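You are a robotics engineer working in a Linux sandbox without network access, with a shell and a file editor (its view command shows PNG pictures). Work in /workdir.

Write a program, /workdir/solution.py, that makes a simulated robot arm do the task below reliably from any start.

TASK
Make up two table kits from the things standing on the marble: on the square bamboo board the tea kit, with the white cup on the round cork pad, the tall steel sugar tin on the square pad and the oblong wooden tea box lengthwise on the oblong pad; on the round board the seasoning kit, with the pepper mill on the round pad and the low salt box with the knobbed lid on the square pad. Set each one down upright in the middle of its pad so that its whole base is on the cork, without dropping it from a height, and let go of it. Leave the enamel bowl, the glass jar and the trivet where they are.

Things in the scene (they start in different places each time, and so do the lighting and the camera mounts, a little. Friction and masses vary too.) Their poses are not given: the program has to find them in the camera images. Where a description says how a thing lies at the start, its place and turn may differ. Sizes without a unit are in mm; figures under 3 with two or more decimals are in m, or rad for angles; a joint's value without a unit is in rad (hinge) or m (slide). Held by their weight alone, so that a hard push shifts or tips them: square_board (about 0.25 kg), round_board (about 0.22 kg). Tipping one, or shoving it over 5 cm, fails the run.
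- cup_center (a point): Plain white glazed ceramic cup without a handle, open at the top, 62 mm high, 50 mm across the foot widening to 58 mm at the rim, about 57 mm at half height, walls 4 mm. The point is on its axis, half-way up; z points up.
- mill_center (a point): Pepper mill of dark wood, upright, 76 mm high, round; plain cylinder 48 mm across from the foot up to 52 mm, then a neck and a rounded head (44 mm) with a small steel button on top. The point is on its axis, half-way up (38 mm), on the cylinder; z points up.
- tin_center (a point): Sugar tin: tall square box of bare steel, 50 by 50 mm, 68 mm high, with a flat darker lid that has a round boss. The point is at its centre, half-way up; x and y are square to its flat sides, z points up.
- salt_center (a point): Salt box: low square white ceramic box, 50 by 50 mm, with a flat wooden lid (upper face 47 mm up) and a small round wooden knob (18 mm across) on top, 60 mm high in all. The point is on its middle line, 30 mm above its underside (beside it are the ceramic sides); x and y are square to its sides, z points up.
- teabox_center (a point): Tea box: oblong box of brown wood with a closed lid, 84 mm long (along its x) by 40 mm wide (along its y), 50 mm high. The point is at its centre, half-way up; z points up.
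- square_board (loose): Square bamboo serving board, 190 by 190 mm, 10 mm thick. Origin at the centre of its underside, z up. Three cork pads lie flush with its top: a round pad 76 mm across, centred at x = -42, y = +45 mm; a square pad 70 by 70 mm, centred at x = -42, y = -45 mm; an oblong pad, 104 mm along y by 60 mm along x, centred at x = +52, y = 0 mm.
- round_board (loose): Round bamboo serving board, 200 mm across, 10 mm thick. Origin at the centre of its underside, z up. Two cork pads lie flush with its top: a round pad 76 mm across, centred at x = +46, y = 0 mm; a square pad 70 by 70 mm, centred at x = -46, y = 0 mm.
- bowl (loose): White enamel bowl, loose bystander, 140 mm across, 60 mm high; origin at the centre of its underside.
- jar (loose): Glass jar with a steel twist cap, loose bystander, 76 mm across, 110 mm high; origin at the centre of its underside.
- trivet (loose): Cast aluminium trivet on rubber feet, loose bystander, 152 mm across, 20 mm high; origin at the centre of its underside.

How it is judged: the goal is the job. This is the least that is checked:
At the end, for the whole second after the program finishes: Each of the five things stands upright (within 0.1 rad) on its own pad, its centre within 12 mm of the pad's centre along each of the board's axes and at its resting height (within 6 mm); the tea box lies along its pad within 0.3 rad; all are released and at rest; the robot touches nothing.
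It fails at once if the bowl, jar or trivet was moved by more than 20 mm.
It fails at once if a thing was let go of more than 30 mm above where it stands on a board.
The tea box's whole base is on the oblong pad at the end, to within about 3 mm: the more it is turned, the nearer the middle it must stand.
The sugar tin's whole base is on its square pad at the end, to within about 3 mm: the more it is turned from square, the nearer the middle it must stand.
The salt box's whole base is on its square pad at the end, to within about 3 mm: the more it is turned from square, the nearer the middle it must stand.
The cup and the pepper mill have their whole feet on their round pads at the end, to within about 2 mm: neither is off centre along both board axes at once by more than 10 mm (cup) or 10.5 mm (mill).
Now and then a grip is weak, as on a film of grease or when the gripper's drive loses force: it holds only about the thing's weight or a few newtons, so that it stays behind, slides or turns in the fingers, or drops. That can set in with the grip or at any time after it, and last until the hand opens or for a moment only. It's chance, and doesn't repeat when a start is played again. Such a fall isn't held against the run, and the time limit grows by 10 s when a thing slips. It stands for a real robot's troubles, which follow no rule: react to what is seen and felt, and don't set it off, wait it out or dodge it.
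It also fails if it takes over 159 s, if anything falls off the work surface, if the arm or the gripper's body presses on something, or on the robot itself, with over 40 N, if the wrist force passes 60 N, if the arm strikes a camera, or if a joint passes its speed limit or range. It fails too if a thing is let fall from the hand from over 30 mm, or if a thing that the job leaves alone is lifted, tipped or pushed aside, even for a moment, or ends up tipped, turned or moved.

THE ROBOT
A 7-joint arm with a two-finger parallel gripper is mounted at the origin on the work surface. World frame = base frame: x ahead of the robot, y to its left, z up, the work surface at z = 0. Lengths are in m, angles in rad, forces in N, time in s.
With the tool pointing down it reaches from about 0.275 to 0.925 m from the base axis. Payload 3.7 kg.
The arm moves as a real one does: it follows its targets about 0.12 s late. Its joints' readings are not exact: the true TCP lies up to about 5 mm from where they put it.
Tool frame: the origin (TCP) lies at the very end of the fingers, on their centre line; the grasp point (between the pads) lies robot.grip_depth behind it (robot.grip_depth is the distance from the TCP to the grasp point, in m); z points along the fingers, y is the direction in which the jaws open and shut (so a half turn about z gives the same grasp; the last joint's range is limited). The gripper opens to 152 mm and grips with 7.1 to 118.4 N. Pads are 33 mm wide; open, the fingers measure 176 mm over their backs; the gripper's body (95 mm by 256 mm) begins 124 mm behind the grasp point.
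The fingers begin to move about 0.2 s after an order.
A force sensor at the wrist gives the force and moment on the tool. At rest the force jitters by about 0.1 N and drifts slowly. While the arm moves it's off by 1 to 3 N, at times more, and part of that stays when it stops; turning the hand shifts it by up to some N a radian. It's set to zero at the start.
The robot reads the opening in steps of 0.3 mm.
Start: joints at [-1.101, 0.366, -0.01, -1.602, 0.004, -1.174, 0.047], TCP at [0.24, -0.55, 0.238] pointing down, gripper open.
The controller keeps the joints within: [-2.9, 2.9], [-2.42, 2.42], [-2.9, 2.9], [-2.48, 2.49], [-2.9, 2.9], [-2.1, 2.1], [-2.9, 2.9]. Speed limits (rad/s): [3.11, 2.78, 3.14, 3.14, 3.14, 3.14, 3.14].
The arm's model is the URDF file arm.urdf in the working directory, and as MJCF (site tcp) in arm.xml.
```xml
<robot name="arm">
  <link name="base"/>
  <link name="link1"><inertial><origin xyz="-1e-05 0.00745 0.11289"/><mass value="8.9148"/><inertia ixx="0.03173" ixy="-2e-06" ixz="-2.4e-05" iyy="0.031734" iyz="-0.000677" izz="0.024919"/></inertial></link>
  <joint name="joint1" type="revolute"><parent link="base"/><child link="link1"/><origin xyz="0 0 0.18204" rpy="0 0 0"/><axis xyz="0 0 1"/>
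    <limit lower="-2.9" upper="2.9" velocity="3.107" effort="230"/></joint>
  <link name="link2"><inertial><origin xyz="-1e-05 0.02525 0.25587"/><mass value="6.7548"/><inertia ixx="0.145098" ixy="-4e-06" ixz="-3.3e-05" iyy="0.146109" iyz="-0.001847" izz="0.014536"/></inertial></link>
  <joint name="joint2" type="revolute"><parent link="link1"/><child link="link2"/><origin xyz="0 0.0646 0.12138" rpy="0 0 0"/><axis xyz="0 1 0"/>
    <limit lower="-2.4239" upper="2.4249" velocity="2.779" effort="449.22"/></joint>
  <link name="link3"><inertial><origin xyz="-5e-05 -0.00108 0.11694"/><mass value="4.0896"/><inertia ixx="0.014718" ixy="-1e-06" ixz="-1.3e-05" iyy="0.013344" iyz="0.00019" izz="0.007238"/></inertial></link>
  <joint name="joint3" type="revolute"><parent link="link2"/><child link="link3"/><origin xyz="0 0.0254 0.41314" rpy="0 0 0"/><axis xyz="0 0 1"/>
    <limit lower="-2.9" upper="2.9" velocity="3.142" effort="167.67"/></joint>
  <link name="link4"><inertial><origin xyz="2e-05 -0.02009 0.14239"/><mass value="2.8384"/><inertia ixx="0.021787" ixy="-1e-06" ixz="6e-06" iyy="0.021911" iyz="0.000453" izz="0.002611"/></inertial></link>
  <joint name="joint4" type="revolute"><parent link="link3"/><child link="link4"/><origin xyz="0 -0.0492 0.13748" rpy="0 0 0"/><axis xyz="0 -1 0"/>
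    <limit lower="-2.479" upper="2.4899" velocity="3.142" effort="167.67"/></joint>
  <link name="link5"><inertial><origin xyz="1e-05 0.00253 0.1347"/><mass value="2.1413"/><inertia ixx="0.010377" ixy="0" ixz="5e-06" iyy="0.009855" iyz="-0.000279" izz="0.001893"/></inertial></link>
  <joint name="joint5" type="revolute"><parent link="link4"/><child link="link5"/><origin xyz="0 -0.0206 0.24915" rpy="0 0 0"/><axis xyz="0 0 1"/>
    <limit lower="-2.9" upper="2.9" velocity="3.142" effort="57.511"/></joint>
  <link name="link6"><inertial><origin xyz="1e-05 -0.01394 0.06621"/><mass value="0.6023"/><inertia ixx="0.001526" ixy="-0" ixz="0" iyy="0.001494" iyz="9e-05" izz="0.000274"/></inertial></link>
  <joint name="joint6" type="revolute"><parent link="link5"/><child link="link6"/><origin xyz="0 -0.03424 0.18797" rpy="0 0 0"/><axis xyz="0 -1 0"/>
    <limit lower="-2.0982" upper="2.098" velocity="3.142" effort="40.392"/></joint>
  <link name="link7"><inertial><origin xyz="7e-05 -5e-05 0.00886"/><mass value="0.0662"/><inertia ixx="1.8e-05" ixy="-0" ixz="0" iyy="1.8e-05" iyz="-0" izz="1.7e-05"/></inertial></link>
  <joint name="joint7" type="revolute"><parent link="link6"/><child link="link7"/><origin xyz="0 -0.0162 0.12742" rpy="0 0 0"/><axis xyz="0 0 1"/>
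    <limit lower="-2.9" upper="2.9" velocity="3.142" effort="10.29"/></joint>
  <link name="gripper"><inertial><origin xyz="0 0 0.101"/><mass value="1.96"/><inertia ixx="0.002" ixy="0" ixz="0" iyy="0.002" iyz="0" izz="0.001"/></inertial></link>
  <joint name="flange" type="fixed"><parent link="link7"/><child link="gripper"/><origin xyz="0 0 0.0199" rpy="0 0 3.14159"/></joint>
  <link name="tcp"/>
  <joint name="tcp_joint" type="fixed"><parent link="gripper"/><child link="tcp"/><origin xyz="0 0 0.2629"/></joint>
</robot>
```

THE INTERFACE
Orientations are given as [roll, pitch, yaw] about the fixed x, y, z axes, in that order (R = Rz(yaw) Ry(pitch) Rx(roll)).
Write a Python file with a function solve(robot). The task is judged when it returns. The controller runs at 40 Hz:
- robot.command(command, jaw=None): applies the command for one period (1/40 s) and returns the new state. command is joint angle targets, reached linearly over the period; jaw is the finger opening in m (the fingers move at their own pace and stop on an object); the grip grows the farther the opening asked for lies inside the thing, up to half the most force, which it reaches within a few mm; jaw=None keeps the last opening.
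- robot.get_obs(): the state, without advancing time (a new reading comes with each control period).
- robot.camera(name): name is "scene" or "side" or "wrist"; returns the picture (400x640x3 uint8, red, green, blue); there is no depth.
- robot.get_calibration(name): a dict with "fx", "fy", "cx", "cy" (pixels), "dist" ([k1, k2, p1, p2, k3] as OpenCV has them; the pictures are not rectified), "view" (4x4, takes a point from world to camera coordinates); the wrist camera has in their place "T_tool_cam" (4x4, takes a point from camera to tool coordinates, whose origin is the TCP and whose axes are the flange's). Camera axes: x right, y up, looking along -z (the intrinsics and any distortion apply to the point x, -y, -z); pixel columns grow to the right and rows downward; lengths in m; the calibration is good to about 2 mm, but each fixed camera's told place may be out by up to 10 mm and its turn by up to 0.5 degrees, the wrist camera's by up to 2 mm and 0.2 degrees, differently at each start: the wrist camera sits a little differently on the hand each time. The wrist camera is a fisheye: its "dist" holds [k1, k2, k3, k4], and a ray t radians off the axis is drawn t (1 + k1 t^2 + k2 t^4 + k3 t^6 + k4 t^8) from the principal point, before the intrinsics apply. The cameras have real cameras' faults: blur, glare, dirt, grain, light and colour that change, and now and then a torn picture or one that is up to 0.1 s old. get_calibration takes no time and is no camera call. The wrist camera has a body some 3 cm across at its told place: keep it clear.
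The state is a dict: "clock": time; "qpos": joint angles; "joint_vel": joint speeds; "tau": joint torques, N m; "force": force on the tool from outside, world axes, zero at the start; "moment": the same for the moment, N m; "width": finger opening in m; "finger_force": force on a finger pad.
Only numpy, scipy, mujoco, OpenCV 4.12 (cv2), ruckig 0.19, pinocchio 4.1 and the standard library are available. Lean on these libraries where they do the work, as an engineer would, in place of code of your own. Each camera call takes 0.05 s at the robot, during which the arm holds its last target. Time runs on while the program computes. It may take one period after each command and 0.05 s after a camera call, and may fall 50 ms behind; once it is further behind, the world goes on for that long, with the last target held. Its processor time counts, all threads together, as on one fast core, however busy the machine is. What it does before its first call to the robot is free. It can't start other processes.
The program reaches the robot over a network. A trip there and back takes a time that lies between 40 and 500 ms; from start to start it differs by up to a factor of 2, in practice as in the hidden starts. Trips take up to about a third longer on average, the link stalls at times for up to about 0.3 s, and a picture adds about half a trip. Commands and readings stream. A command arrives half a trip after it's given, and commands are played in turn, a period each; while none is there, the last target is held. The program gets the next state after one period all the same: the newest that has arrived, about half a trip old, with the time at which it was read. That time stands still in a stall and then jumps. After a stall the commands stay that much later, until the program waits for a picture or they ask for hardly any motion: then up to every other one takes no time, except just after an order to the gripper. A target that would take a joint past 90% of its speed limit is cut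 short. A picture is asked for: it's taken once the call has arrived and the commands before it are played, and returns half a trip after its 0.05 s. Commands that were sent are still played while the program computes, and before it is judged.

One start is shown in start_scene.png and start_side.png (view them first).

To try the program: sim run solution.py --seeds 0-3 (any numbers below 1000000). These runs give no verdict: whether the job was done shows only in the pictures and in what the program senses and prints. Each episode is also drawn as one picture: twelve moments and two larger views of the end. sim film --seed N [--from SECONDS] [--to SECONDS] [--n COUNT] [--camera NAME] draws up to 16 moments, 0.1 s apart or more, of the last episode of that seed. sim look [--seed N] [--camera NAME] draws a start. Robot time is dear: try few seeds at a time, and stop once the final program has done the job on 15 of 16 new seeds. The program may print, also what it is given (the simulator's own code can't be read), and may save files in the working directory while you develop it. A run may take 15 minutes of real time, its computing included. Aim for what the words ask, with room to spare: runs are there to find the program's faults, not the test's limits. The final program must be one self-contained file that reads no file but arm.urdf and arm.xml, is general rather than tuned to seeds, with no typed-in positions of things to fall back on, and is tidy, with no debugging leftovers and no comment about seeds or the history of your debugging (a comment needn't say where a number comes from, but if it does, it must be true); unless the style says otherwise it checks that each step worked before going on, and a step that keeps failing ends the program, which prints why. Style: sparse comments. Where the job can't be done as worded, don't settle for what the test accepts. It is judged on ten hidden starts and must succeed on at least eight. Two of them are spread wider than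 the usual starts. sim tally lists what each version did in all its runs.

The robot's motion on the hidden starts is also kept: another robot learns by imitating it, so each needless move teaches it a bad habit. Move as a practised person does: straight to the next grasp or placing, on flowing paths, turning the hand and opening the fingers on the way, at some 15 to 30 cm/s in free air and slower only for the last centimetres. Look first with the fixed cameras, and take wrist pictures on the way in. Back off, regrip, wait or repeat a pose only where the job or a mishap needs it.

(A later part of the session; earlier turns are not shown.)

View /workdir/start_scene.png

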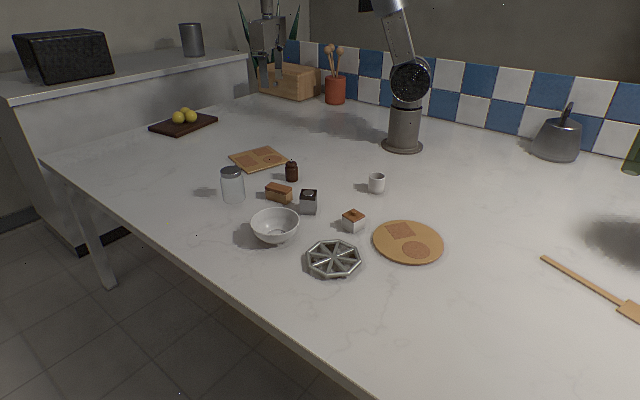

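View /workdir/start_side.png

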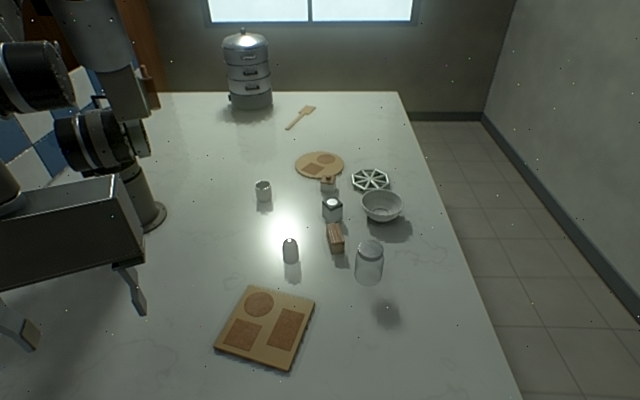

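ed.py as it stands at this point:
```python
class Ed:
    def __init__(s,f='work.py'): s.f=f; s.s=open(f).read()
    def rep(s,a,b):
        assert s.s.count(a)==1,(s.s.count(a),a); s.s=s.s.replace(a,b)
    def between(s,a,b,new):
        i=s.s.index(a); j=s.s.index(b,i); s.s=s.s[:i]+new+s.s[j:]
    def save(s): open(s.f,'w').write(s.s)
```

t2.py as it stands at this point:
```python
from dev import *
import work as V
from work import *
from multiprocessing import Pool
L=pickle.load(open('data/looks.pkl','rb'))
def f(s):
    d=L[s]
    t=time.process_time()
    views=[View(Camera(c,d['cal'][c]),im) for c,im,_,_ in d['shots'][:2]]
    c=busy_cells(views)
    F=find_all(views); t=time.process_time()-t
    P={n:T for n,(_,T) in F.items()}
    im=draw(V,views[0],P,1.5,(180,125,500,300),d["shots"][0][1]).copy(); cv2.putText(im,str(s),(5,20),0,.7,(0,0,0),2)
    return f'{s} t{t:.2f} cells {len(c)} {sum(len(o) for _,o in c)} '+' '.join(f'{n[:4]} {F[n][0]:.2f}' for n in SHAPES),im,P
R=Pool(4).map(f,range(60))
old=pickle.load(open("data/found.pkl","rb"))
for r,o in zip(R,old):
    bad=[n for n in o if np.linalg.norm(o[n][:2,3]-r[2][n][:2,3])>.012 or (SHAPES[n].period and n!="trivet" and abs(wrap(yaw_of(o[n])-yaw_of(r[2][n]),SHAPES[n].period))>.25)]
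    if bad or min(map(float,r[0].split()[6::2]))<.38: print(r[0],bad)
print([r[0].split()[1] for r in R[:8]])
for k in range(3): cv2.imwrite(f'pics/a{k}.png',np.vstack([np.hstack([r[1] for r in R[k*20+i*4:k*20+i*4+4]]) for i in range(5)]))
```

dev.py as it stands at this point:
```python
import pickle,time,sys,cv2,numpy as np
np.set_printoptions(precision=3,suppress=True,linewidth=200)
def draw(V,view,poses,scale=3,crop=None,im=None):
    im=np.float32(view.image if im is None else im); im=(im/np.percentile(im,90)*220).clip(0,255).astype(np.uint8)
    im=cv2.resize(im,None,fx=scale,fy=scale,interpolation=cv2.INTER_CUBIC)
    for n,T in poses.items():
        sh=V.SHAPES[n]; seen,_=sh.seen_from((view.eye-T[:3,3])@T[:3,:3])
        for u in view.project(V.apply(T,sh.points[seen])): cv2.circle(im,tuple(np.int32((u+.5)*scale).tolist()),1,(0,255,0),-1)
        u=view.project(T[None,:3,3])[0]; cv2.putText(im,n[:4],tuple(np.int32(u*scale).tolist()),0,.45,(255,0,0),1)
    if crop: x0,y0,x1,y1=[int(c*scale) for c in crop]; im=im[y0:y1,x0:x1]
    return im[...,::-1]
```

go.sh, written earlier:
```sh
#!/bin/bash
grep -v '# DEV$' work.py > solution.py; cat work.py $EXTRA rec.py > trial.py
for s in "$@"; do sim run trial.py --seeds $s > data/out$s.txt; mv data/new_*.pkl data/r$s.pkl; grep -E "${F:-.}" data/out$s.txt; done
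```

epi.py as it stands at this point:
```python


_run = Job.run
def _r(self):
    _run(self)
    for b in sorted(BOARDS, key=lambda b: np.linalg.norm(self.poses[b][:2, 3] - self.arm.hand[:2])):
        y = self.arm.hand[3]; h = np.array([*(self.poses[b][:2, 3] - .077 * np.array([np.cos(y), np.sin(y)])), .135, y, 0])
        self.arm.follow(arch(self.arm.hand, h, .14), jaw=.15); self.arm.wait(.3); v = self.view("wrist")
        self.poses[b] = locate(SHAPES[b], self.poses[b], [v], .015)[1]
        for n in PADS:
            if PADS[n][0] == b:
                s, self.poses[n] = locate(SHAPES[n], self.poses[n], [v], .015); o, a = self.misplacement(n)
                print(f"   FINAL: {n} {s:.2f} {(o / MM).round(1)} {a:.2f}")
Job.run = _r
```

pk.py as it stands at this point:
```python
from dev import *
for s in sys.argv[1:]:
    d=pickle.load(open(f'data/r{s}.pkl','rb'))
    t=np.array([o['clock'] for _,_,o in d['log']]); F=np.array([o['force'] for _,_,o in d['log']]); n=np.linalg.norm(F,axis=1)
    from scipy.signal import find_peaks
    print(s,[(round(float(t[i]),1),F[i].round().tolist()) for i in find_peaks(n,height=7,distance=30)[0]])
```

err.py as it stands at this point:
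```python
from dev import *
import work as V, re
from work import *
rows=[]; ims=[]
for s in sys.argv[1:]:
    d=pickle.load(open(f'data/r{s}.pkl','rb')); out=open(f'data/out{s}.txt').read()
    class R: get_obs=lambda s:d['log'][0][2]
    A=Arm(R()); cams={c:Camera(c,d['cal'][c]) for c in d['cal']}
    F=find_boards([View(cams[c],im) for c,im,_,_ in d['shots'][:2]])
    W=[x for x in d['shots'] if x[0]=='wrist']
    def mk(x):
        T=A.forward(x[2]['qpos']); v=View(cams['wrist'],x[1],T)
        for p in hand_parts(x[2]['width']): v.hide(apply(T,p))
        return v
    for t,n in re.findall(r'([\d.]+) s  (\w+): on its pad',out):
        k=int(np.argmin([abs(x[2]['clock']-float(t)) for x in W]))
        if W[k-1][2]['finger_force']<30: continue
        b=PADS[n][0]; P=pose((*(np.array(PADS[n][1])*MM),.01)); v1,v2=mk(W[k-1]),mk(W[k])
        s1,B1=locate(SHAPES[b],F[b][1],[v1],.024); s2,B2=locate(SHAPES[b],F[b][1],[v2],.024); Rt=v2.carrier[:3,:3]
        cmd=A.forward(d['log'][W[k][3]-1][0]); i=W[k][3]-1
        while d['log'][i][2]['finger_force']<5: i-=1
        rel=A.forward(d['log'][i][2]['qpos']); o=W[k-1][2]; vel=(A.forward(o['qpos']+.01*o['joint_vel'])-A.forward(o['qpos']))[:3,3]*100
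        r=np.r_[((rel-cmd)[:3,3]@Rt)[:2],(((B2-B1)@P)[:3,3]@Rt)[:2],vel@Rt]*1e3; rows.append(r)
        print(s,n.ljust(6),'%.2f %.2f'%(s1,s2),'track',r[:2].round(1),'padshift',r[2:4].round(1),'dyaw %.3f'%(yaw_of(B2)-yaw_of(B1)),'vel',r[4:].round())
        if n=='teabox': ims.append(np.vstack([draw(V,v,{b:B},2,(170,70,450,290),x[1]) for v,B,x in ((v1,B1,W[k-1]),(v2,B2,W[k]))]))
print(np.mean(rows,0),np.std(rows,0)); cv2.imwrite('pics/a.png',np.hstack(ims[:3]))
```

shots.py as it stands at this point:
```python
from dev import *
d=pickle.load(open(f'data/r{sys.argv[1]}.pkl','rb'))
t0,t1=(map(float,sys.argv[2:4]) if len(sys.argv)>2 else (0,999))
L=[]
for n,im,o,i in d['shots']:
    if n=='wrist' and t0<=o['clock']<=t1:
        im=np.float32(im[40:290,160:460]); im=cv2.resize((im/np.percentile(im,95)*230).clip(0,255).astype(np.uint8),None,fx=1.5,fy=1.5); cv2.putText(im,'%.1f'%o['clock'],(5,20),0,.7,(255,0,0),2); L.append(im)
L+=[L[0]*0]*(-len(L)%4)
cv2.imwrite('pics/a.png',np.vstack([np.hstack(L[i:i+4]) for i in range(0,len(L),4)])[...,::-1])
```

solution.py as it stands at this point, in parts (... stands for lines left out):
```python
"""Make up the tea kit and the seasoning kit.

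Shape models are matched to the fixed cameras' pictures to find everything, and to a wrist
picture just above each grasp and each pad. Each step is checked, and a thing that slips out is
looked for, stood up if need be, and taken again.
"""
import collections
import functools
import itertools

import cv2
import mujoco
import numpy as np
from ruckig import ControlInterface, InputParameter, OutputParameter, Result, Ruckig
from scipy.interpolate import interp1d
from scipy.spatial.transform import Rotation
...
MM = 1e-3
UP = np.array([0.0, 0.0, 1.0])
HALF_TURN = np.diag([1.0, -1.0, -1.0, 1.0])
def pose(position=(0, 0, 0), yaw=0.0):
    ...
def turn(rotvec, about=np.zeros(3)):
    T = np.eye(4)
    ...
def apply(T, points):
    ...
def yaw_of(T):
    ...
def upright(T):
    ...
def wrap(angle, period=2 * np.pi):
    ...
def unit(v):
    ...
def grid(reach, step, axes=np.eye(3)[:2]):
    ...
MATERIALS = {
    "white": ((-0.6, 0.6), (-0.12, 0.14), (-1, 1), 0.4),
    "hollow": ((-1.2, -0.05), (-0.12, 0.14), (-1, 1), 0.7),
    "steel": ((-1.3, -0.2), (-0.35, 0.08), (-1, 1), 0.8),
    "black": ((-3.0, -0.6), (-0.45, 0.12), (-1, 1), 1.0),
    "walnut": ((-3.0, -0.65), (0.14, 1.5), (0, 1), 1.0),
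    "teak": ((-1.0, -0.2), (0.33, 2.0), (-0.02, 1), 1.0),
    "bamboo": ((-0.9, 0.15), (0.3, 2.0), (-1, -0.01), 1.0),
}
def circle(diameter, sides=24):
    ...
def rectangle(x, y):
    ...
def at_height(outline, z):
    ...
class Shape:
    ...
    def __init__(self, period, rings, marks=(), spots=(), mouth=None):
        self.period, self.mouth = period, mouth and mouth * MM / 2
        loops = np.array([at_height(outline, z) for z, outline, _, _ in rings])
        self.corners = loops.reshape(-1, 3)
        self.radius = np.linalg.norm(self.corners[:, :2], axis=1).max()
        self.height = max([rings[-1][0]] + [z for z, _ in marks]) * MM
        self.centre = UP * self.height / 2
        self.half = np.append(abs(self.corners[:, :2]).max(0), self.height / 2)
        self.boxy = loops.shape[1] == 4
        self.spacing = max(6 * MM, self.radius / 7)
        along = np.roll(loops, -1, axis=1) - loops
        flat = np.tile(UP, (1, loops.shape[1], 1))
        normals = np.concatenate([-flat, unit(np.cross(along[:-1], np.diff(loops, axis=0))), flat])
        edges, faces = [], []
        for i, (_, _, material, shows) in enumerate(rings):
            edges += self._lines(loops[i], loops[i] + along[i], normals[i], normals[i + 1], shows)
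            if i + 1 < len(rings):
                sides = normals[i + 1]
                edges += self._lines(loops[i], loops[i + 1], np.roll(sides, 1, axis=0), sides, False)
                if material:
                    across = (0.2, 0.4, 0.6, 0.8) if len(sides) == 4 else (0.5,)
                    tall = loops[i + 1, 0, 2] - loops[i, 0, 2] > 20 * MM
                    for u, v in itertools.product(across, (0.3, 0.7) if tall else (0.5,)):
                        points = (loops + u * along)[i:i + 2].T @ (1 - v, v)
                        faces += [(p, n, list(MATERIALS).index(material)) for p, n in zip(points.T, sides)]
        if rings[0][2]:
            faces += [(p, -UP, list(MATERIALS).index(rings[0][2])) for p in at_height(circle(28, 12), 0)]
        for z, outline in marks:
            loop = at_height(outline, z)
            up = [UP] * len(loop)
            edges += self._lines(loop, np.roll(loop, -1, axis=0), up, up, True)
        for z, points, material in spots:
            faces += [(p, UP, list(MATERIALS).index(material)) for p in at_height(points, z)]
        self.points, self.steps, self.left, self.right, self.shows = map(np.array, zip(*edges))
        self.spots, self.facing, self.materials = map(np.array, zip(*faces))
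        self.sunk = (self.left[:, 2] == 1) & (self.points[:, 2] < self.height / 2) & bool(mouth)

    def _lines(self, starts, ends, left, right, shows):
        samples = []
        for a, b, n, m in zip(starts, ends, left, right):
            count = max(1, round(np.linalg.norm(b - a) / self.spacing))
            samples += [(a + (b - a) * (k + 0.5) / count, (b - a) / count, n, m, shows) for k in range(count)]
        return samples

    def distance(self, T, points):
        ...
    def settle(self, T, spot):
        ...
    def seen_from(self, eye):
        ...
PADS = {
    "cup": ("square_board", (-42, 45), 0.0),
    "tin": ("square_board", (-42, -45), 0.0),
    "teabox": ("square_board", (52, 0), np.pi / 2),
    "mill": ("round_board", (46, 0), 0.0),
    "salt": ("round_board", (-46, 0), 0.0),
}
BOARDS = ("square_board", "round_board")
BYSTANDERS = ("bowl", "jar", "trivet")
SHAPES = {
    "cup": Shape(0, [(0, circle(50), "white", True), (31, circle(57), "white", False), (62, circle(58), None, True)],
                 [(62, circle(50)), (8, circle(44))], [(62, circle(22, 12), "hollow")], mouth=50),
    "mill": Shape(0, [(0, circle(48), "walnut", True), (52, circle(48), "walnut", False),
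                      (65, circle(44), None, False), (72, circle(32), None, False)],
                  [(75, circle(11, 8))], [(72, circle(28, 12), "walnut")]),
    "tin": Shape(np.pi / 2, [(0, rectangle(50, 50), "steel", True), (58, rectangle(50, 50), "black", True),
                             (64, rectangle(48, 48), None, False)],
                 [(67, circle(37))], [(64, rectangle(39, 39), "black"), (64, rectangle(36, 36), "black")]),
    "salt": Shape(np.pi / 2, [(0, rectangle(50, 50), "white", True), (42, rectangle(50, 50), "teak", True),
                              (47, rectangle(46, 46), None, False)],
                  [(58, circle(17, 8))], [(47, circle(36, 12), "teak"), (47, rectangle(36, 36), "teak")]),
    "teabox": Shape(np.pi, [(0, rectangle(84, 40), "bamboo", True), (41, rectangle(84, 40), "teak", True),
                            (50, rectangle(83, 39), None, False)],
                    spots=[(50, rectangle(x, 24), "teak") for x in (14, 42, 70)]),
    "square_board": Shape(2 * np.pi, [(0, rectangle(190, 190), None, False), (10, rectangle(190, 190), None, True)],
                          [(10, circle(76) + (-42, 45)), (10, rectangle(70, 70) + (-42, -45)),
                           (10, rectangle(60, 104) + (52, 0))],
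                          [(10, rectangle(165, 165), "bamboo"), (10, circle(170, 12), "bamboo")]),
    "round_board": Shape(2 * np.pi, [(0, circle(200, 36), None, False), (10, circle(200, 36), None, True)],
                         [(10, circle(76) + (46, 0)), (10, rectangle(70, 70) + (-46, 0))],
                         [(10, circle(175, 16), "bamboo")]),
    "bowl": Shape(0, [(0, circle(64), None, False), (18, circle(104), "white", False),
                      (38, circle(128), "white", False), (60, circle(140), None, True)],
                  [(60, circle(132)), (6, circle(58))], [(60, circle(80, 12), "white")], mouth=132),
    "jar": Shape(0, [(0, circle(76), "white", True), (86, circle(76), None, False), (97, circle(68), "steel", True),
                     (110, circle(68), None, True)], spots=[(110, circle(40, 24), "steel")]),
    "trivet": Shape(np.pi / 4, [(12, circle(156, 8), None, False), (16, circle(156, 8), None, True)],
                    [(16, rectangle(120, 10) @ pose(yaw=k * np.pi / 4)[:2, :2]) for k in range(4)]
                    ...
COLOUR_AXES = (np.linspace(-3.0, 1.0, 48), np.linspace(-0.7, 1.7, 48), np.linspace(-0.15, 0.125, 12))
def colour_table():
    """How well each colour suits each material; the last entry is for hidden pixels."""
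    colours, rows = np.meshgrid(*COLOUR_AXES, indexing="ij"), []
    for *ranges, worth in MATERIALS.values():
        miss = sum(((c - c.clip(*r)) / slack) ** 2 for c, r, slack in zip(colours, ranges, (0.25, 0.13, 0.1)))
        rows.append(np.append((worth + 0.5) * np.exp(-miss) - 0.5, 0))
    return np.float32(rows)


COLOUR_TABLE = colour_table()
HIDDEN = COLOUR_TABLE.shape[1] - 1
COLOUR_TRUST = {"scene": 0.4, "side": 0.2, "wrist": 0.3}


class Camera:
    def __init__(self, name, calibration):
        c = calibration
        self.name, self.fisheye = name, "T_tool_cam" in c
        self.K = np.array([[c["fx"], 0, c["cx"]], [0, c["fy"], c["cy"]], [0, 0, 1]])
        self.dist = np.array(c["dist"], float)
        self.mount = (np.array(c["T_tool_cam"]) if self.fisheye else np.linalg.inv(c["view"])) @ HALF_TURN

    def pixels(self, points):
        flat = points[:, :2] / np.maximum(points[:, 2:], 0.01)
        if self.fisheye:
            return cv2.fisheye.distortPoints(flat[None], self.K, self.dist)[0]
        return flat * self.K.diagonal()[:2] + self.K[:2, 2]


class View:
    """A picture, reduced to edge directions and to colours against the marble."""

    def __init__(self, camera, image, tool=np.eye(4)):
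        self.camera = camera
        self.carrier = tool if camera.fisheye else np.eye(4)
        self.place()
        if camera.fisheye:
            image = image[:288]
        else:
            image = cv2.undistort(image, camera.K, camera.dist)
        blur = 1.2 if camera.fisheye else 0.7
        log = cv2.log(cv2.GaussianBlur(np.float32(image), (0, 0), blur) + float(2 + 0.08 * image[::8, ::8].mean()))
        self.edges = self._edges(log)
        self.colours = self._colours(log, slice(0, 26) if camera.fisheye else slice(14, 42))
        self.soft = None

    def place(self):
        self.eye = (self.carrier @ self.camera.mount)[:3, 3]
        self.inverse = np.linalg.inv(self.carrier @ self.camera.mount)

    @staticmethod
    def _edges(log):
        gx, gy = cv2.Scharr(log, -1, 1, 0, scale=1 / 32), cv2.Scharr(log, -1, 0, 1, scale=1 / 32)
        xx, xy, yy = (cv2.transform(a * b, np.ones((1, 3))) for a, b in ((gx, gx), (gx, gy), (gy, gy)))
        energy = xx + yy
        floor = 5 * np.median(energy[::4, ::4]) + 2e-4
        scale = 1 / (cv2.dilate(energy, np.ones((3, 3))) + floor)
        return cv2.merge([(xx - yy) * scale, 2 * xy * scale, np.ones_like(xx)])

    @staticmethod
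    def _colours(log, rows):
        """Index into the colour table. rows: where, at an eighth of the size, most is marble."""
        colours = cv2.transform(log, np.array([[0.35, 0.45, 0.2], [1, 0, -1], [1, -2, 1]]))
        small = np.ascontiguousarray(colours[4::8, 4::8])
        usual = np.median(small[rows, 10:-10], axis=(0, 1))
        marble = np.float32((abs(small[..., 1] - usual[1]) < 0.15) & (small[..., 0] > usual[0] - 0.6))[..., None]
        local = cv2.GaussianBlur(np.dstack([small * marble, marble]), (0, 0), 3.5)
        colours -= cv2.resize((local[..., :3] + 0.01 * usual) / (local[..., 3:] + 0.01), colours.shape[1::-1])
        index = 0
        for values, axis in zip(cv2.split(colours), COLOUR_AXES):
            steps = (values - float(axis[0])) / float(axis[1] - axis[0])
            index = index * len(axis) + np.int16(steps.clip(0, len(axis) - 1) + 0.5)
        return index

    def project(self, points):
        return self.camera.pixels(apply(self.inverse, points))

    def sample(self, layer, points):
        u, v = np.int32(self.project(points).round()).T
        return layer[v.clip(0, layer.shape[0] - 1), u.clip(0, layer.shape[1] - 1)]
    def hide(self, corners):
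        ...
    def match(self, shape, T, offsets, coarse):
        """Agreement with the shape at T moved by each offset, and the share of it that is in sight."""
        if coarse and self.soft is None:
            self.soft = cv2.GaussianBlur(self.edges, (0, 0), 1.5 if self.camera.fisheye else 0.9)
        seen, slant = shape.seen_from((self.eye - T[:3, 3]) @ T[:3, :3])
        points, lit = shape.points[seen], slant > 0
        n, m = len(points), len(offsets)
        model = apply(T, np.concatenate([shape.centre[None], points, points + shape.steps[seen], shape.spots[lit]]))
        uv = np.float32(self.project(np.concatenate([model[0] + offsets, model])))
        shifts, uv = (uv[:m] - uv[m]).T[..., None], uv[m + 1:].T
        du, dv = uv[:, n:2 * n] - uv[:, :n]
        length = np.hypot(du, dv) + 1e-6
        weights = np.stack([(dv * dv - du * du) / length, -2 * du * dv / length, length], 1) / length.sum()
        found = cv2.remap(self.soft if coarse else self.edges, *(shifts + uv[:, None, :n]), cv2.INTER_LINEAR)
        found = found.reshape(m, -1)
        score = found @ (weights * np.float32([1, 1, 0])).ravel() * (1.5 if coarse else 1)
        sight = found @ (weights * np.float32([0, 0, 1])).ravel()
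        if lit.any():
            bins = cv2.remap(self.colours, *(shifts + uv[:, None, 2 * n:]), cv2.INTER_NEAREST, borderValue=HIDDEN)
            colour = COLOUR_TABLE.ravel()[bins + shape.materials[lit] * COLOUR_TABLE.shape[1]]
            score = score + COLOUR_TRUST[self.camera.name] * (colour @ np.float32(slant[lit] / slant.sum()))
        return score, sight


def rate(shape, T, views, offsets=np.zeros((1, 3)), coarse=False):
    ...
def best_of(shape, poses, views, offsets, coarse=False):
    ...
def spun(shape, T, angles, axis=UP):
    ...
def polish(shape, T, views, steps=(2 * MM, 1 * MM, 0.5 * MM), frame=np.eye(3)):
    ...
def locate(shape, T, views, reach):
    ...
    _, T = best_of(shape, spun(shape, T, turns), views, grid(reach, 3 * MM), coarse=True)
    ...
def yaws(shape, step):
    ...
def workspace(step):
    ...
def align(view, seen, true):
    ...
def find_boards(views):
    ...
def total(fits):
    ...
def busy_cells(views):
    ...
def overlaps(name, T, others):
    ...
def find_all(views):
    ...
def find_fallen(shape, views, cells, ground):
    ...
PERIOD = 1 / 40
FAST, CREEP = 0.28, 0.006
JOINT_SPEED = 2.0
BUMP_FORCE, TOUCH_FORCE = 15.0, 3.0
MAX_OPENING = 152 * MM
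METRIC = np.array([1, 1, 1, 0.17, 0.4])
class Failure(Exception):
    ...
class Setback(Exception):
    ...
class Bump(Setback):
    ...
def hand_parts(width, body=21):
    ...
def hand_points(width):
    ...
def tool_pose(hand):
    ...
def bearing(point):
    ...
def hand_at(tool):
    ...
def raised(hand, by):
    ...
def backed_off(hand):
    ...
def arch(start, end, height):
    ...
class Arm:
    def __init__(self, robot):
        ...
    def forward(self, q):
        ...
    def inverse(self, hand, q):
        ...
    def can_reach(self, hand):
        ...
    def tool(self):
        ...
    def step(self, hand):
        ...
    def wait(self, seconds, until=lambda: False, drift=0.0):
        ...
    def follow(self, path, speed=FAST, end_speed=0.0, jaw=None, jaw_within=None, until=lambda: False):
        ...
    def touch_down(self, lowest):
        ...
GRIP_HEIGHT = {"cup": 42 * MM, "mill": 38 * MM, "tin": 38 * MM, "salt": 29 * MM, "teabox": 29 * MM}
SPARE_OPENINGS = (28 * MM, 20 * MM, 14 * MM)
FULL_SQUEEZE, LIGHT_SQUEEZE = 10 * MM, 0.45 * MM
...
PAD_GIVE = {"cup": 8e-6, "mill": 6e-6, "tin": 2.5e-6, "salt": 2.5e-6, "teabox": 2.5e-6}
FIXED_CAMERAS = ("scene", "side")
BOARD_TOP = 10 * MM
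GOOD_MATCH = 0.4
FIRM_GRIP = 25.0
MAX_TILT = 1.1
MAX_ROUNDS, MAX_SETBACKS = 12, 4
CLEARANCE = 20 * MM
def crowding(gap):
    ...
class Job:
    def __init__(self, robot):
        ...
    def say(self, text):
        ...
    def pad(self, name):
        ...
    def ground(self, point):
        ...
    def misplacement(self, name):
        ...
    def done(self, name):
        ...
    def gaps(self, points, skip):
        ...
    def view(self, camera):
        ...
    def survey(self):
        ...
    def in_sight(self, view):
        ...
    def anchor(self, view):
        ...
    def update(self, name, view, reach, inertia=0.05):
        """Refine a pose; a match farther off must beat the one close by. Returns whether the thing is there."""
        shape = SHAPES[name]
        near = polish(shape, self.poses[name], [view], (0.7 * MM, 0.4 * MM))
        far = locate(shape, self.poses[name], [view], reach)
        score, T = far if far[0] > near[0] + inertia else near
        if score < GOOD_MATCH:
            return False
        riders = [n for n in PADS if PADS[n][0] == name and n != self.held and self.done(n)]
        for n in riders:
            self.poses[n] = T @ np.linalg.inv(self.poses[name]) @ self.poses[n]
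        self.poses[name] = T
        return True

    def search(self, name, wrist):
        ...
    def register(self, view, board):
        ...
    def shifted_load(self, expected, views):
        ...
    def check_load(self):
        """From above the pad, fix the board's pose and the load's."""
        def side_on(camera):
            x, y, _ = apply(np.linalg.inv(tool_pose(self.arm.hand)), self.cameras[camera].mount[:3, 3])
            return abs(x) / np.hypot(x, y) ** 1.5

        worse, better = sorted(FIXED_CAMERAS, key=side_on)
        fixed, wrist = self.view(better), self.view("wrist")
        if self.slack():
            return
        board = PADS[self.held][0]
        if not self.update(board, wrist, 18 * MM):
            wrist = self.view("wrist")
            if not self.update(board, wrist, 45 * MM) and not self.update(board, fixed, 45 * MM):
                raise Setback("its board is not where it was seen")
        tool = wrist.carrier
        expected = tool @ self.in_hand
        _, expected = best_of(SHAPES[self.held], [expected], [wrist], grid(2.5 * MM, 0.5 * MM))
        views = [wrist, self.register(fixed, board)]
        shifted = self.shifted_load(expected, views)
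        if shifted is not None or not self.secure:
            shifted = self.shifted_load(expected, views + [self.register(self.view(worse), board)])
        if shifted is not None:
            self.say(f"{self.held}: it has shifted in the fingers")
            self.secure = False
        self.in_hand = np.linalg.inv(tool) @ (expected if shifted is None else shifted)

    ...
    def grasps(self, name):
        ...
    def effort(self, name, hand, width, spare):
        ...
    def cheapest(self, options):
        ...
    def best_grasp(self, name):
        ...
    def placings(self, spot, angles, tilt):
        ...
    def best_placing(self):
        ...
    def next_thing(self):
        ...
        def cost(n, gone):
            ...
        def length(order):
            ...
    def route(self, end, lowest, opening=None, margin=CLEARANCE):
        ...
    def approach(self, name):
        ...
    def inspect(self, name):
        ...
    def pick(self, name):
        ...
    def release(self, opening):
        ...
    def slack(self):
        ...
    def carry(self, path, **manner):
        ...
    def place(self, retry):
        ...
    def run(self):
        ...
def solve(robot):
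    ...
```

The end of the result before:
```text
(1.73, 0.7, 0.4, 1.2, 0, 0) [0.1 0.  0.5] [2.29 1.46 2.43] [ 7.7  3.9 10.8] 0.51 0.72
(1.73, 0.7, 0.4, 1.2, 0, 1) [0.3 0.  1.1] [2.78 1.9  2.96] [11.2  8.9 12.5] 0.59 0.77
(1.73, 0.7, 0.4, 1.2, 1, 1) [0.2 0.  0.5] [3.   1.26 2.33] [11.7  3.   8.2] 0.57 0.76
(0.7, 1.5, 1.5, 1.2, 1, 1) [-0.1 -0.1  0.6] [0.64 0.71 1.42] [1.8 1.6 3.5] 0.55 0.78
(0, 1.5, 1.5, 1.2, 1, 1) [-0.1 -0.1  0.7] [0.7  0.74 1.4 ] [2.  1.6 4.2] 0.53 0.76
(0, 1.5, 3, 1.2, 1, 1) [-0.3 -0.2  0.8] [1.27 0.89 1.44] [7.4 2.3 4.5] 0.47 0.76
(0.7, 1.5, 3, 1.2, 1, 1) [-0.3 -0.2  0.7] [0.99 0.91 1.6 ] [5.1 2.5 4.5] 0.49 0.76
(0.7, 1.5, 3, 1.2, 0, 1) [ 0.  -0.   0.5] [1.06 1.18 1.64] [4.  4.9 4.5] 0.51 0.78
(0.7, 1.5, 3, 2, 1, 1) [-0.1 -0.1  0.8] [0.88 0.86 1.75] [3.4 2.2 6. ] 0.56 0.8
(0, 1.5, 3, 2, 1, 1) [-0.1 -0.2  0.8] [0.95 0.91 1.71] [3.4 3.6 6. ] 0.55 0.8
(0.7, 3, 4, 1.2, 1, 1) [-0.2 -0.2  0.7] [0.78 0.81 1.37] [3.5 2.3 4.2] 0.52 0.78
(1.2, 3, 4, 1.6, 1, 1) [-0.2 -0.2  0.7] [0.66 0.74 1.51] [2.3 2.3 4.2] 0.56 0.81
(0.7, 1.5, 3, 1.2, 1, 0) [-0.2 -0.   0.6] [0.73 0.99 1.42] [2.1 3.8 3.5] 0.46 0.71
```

```bash
cd /workdir; python3 - <<'E' || exit
from ed import Ed
e=Ed()
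e.rep("import collections\n","import collections\nimport copy\n")
e.rep("        self.spacing = max(6 * MM, self.radius / 7)\n","")
e.rep("    def _lines(self, starts","    @staticmethod\n    def _lines(starts")
e.rep("/ self.spacing))","/ (6 * MM)))")
e.rep("        points, lit = shape.points[seen], slant > 0\n","        seen = np.flatnonzero(seen)[::1 + seen.sum() // 80 if coarse else 1]\n        points, lit = shape.points[seen], slant > 0\n")
e.rep('''        self.colours = self._colours(log, slice''','''        self.tints = cv2.transform(log, np.array([[0.35, 0.45, 0.2], [1, 0, -1], [1, -2, 1]]))
        self.colours = self._colours(self.tints, slice''')
e.rep("def _colours(log, rows)","def _colours(tints, rows)")
e.rep('''        colours = cv2.transform(log, np.array([[0.35, 0.45, 0.2], [1, 0, -1], [1, -2, 1]]))
        small = np.ascontiguousarray(colours[''','''        small = np.ascontiguousarray(tints[''')
e.rep("        colours -= cv2.resize((local[..., :3] + 0.01 * usual) / (local[..., 3:] + 0.01), colours.shape[1::-1])","        ground = cv2.resize((local[..., :3] + 0.01 * usual) / (local[..., 3:] + 0.01), tints.shape[1::-1])")
e.rep("cv2.split(colours)","cv2.split(tints - ground)")
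e.rep("    def project(self",'''    def shadowless(self):
        """A copy whose edges are mostly those of hue."""
        view = copy.copy(self)
        view.edges = self._edges(cv2.transform(self.tints, np.diag([0.7, 1.7, 1.7]))) * self.edges[..., 2:]
        view.colours, view.soft = self.colours.copy(), None
        return view

    def project(self''')
e.rep('''        near = polish(shape, self.poses[name]''','''        if name in BOARDS and view.camera.fisheye:
            view = view.shadowless()
            for n in PADS:
                view.hide(apply(self.poses[n], SHAPES[n].corners))
        near = polish(shape, self.poses[name]''')
e.rep("grid(2.5 * MM, 0.5 * MM))","grid(2.5 * MM, 0.5 * MM, axes))")
e.rep("        expected = tool @ self.in_hand\n        _, expected = best_of(SHAPES[self.held], [expected],","        axes = tool[:3, :2].T * [[0.4], [1]]\n        _, expected = best_of(SHAPES[self.held], [tool @ self.in_hand],")
e.rep("if not self.update(board, wrist, 18 * MM):","if not self.update(board, wrist, 18 * MM, inertia=0.01):")
e.save()
t=Ed('epi.py'); t.rep("self.poses[b] = locate(SHAPES[b], self.poses[b], [v], .015)[1]","self.update(b, v, .015, 0)"); t.save()
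E
OPENBLAS_NUM_THREADS=1 python3 t2.py;  export F='seed|peaks|:|search|Error|line'; EXTRA=epi.py ./go.sh 50 45 48
```

```text
1 t1.37 cells 57 9765 cup 0.36 mill 0.48 tin 0.50 salt 0.53 teab 0.54 squa 0.60 roun 0.55 bowl 0.46 jar 0.50 triv 0.41 []
14 t1.29 cells 51 8571 cup 0.45 mill 0.62 tin 0.55 salt 0.50 teab 0.54 squa 0.71 roun 0.56 bowl 0.41 jar 0.39 triv 0.41 ['jar']
27 t1.54 cells 70 9978 cup 0.52 mill 0.69 tin 0.71 salt 0.58 teab 0.66 squa 0.83 roun 0.83 bowl 0.59 jar 0.72 triv 0.49 ['trivet']
46 t1.60 cells 64 9997 cup 0.41 mill 0.67 tin 0.54 salt 0.47 teab 0.63 squa 0.63 roun 0.63 bowl 0.37 jar 0.44 triv 0.44 []
50 t1.78 cells 66 9793 cup 0.55 mill 0.34 tin 0.67 salt 0.50 teab 0.70 squa 0.79 roun 0.88 bowl 0.59 jar 0.64 triv 0.49 []
['t1.34', 't1.37', 't1.51', 't1.31', 't1.42', 't1.25', 't1.61', 't1.41']
seed 50: ran (47.27 s, 2.24 s of it while the program computed)
  peaks (forces smoothed over 0.04 s; joint_speed as a share of its limit): {'wrist_N': 5.1, 'joint_speed': 0.32}
  printed:
      9.3 s  salt: on its pad, off by -0.0, -0.8 mm and -0.01 rad
     17.0 s  teabox: on its pad, off by 0.6, -2.3 mm and -0.00 rad
     24.9 s  mill: on its pad, off by -2.2, -0.6 mm and 0.00 rad
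     32.6 s  cup: on its pad, off by 0.4, -0.1 mm and 0.00 rad
     39.8 s  tin: on its pad, off by -0.5, 0.5 mm and -0.03 rad
       FINAL: cup 0.89 [ 0.8 -0.3] 0.00
       FINAL: tin 0.95 [ 1.3 -1.6] -0.03
       FINAL: teabox 0.75 [-0.6 -5.7] -0.02
       FINAL: mill 0.85 [-1.4  0.8] 0.00
       FINAL: salt 0.56 [-1.3 -2.6] 0.01
seed 50 drawn, picture: /workdir/pics/film_36_50.png
seed 45: ran (44.65 s, 1.68 s of it while the program computed)
  peaks (forces smoothed over 0.04 s; joint_speed as a share of its limit): {'wrist_N': 4.72, 'joint_speed': 0.26}
  printed:
      9.4 s  salt: on its pad, off by -0.9, -0.6 mm and 0.01 rad
     17.0 s  cup: on its pad, off by 1.1, -1.5 mm and 0.00 rad
     22.9 s  tin: on its pad, off by 1.0, 0.9 mm and 0.02 rad
     30.3 s  mill: on its pad, off by -1.1, -1.3 mm and 0.00 rad
     37.6 s  teabox: on its pad, off by 0.8, 1.5 mm and 0.03 rad
       FINAL: cup 0.99 [ 0.4 -0.7] 0.00
       FINAL: tin 0.97 [-3.4  0.2] -0.03
       FINAL: teabox 0.85 [0.3 0.1] -0.02
       FINAL: mill 0.94 [-2.1  2.7] 0.00
       FINAL: salt 0.74 [-2.3 -0.1] 0.05
seed 45 drawn, picture: /workdir/pics/film_37_45.png
seed 48: ran (47.47 s, 1.95 s of it while the program computed)
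  peaks (forces smoothed over 0.04 s; joint_speed as a share of its limit): {'wrist_N': 5.36, 'joint_speed': 0.4}
  printed:
      9.8 s  salt: on its pad, off by -1.6, -1.9 mm and 0.02 rad
     17.5 s  cup: on its pad, off by 1.4, -0.3 mm and 0.00 rad
     25.1 s  teabox: on its pad, off by -1.0, -0.2 mm and 0.03 rad
     32.9 s  mill: on its pad, off by 0.5, -1.0 mm and 0.00 rad
     40.4 s  tin: on its pad, off by 2.1, -1.5 mm and 0.01 rad
       FINAL: cup 0.83 [0.5 0.4] 0.00
       FINAL: tin 0.95 [ 2.1 -1.5] 0.01
       FINAL: teabox 0.83 [1.5 4.9] 0.03
       FINAL: mill 0.86 [-0.1 -2.4] 0.00
       FINAL: salt 0.80 [-1.  -5.4] 0.02
seed 48 drawn, picture: /workdir/pics/film_38_48.png
```

```bash
cd /workdir; cat > err3.py <<'E'
from dev import *
import work as V, re
from work import *
ims=[]
for s in sys.argv[1:]:
    d=pickle.load(open(f'data/r{s}.pkl','rb')); out=open(f'data/out{s}.txt').read()
    class R: get_obs=lambda s:d['log'][0][2]
    A=Arm(R()); cams={c:Camera(c,d['cal'][c]) for c in d['cal']}
    W=[x for x in d['shots'] if x[0]=='wrist']
    def mk(x):
        T=A.forward(x[2]['qpos']); v=View(cams['wrist'],x[1],T)
        for p in hand_parts(x[2]['width']): v.hide(apply(T,p))
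        return v
    F=find_boards([View(cams[c],im) for c,im,_,_ in d['shots'][:2]])
    for t,n,h in re.findall(r'([\d.]+) s +pick (salt|teabox) \[(.*?)\]',out):
        h=np.array(h.split(),float); k=int(np.argmin([abs(x[2]['clock']-float(t)) for x in W])); v=mk(W[k]); T=pose((*h[:2],0),h[3]); sh=SHAPES[n]
        r=lambda T,v:(lambda f:'%.2f %s'%(f[0],((np.linalg.inv(T)@f[1])[:2,3]*1e3).round(1)))(locate(sh,T,[v],.009))
        v2=mk(W[k+1]); T2=v2.carrier@pose((0,0,.0175))@HALF_TURN
        o=[s,n,'hover',r(T,v),r(T,v.shadowless()),'| hand',r(T2,v2),r(T2,v2.shadowless())]
        if 'FINAL' in out:
            b=PADS[n][0]; x=min(W[-2:],key=lambda x:np.linalg.norm(A.forward(x[2]['qpos'])[:2,3]-F[b][1][:2,3])); v3=mk(x); B=locate(SHAPES[b],F[b][1],[v3.shadowless()],.03)[1]; P=B@pose((*(np.array(PADS[n][1])*MM),.01),PADS[n][2])
            o+=['| end',r(P,v3),r(P,v3.shadowless())]
            if (s,n) in (('50','teabox'),('48','teabox'),('48','salt')): ims.append(np.vstack([draw(V,v,{n:T},3,(216,120,416,280),W[k][1]),draw(V,v3,{n:P,b:B},3,(216,36,416,236),x[1])]))
        print(*o)
cv2.imwrite('pics/a.png',np.hstack(ims))
E
python3 err3.py 50 45 48 51 21 11 12 5
```

View /workdir/pics/a.png

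```text
50 salt hover 0.88 [-0.2 -0.5] 0.78 [-0.5  0.2] | hand 0.76 [-1.2 -0.8] 0.65 [-1.2 -0.8] | end 0.56 [-1.  -2.9] 0.45 [-0.5 -3. ]
50 teabox hover 0.94 [0. 0.] 0.84 [-0.2  0.5] | hand 0.87 [ 1.5 -1.4] 0.74 [-0.7 -1.3] | end 0.75 [-0.7 -5.8] 0.61 [-0.5 -5.4]
45 salt hover 0.99 [0.2 0.5] 0.94 [-0.5  0.2] | hand 0.88 [-0.2 -0.5] 0.95 [-0.6 -0.3] | end 0.74 [-1.8  1.1] 0.86 [-2.1  0.1]
45 teabox hover 0.97 [0. 0.] 1.02 [-1.  -0.1] | hand 0.84 [-0.2 -0.5] 0.89 [-0.6 -0.3] | end 0.85 [0.2 0.5] 1.08 [0.6 0.3]
48 salt hover 0.92 [ 0.5 -0.5] 0.88 [0. 0.] | hand 0.78 [-1.3  1.7] 0.76 [-0.9  1.1] | end 0.80 [-1.  -5.4] 0.80 [-0.5 -5. ]
48 teabox hover 0.89 [0. 0.] 0.97 [-1.4 -0.3] | hand 0.80 [ 0.5 -0.1] 0.84 [1.1 0.3] | end 0.85 [0.4 4.5] 0.93 [ 0.6 -2.2]
51 teabox hover 0.89 [ 0.2 -0.4] 0.95 [-2.4 -0.7] | hand 0.77 [-2.8  0.8] 0.87 [-3.2  0.2] | end 0.81 [-1.6  0.1] 0.96 [-3.3  0.6]
51 salt hover 1.01 [-0.3 -0.4] 0.91 [-0.3 -0.4] | hand 0.93 [-0.3 -0.4] 0.93 [-1.2  0.9] | end 0.88 [-1.8  4.8] 0.90 [-1.4  4.5]
21 teabox hover 0.81 [ 0.7 -0.2] 0.90 [ 0.5 -0.9] | hand 0.54 [ 1.5 -1. ] 0.58 [ 1.5 -1. ] | end 0.55 [ 1.2 -1.6] 0.55 [ 0.6 -1.4]
21 salt hover 0.82 [ 0. -0.] 0.75 [ 0.3 -0.4] | hand 0.60 [ 0.5 -0.2] 0.50 [ 0.9 -0.4] | end 0.62 [ 0.3 -0.7] 0.64 [ 0.7 -0.9]
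11 teabox hover 0.98 [1.6 0.1] 0.96 [2.8 1.1] | hand 0.90 [-1.6 -1.3] 0.95 [-1.6 -1.3]
11 salt hover 0.99 [-0.2  0.7] 0.92 [-0.2  0.7] | hand 0.80 [ 0.4 -1.3] 0.69 [ 0.4 -1.3]
12 salt hover 0.69 [-0.  0.] 0.54 [ 1.2 -1. ] | hand 0.18 [18.5  5.8] 0.17 [18.2  6.1]
12 salt hover 0.65 [-0.7 -0.1] 0.52 [0.7 0.1] | hand 0.46 [-1.2  1.1] 0.41 [ 8.  -4.2]
12 teabox hover 0.81 [1.1 0.1] 0.77 [3.3 0.2] | hand 0.72 [-1.4 -0.4] 0.72 [-1.6  0. ]
5 teabox hover 0.89 [ 0.7 -0.1] 0.85 [0.1 0.7] | hand 0.83 [ 0.3 -1.5] 0.82 [-0.2 -1.6]
5 salt hover 0.94 [-0.5 -0.1] 0.83 [-0.6  0.4] | hand 0.45 [ 0.1 -1.6] 0.47 [ 0.1 -1.6]
```

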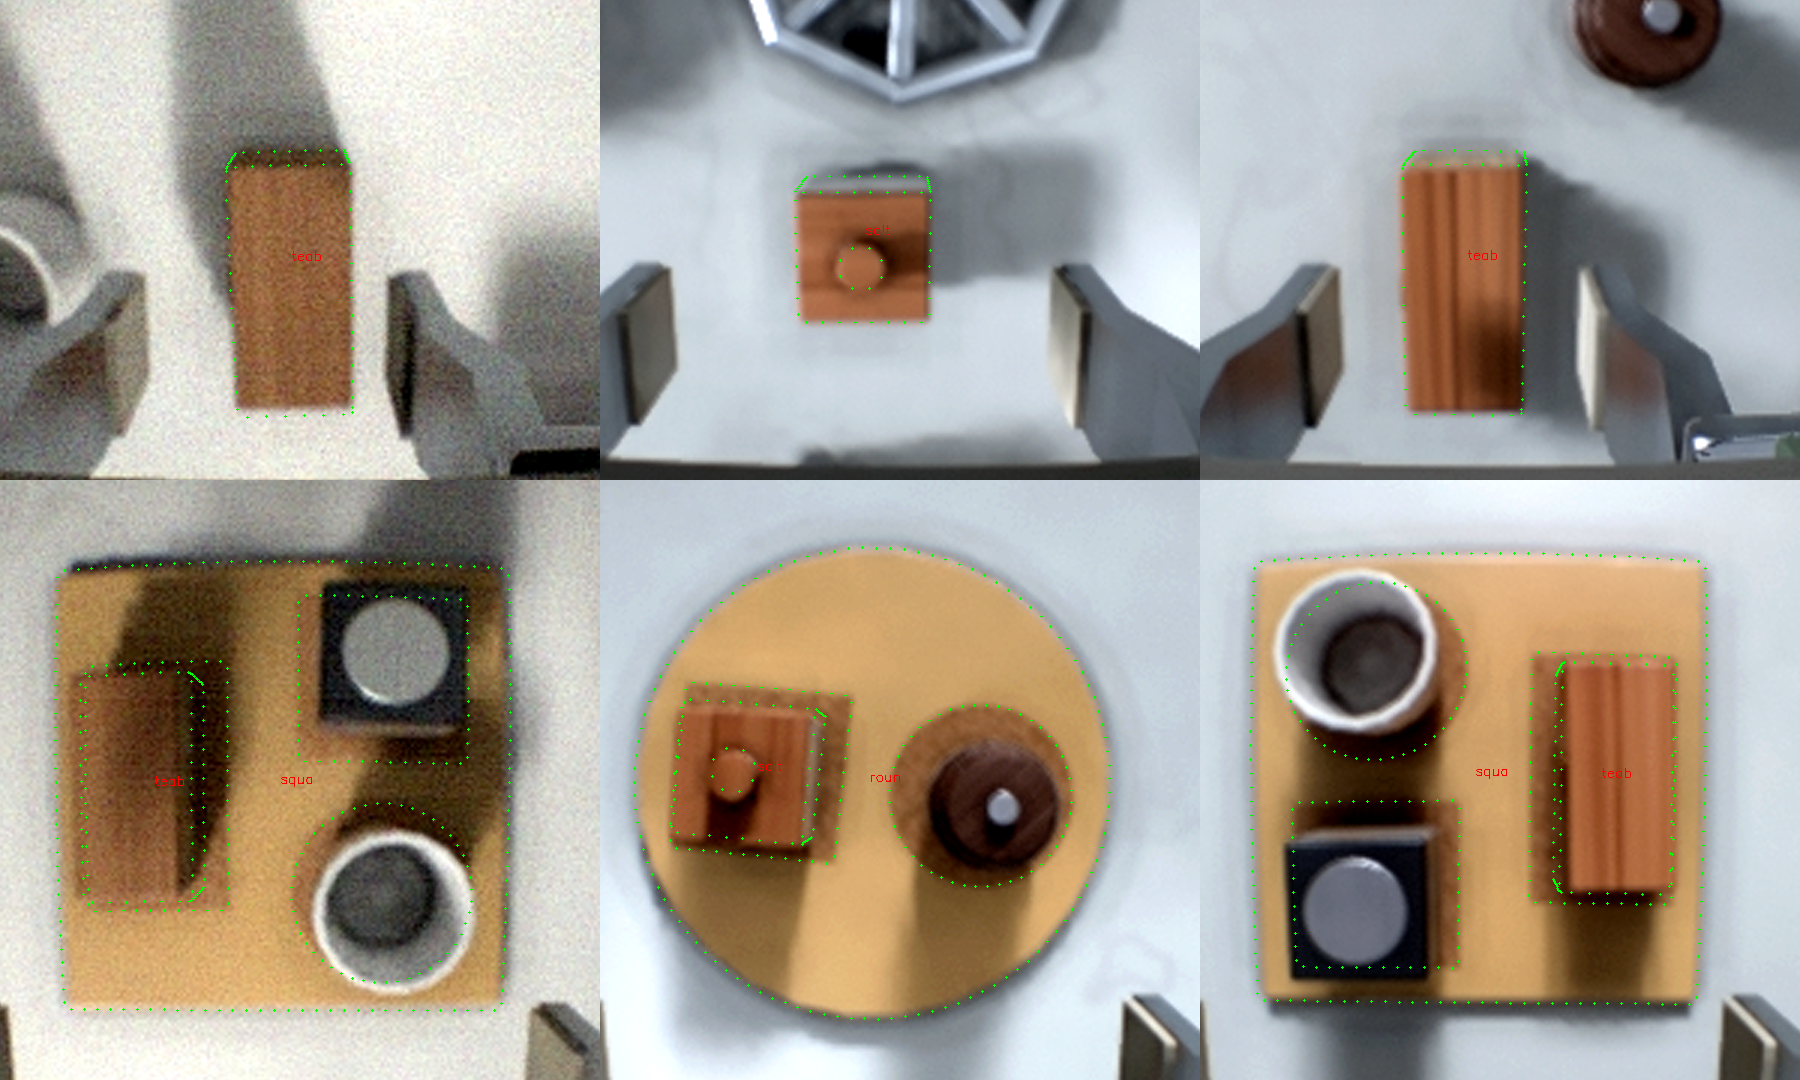

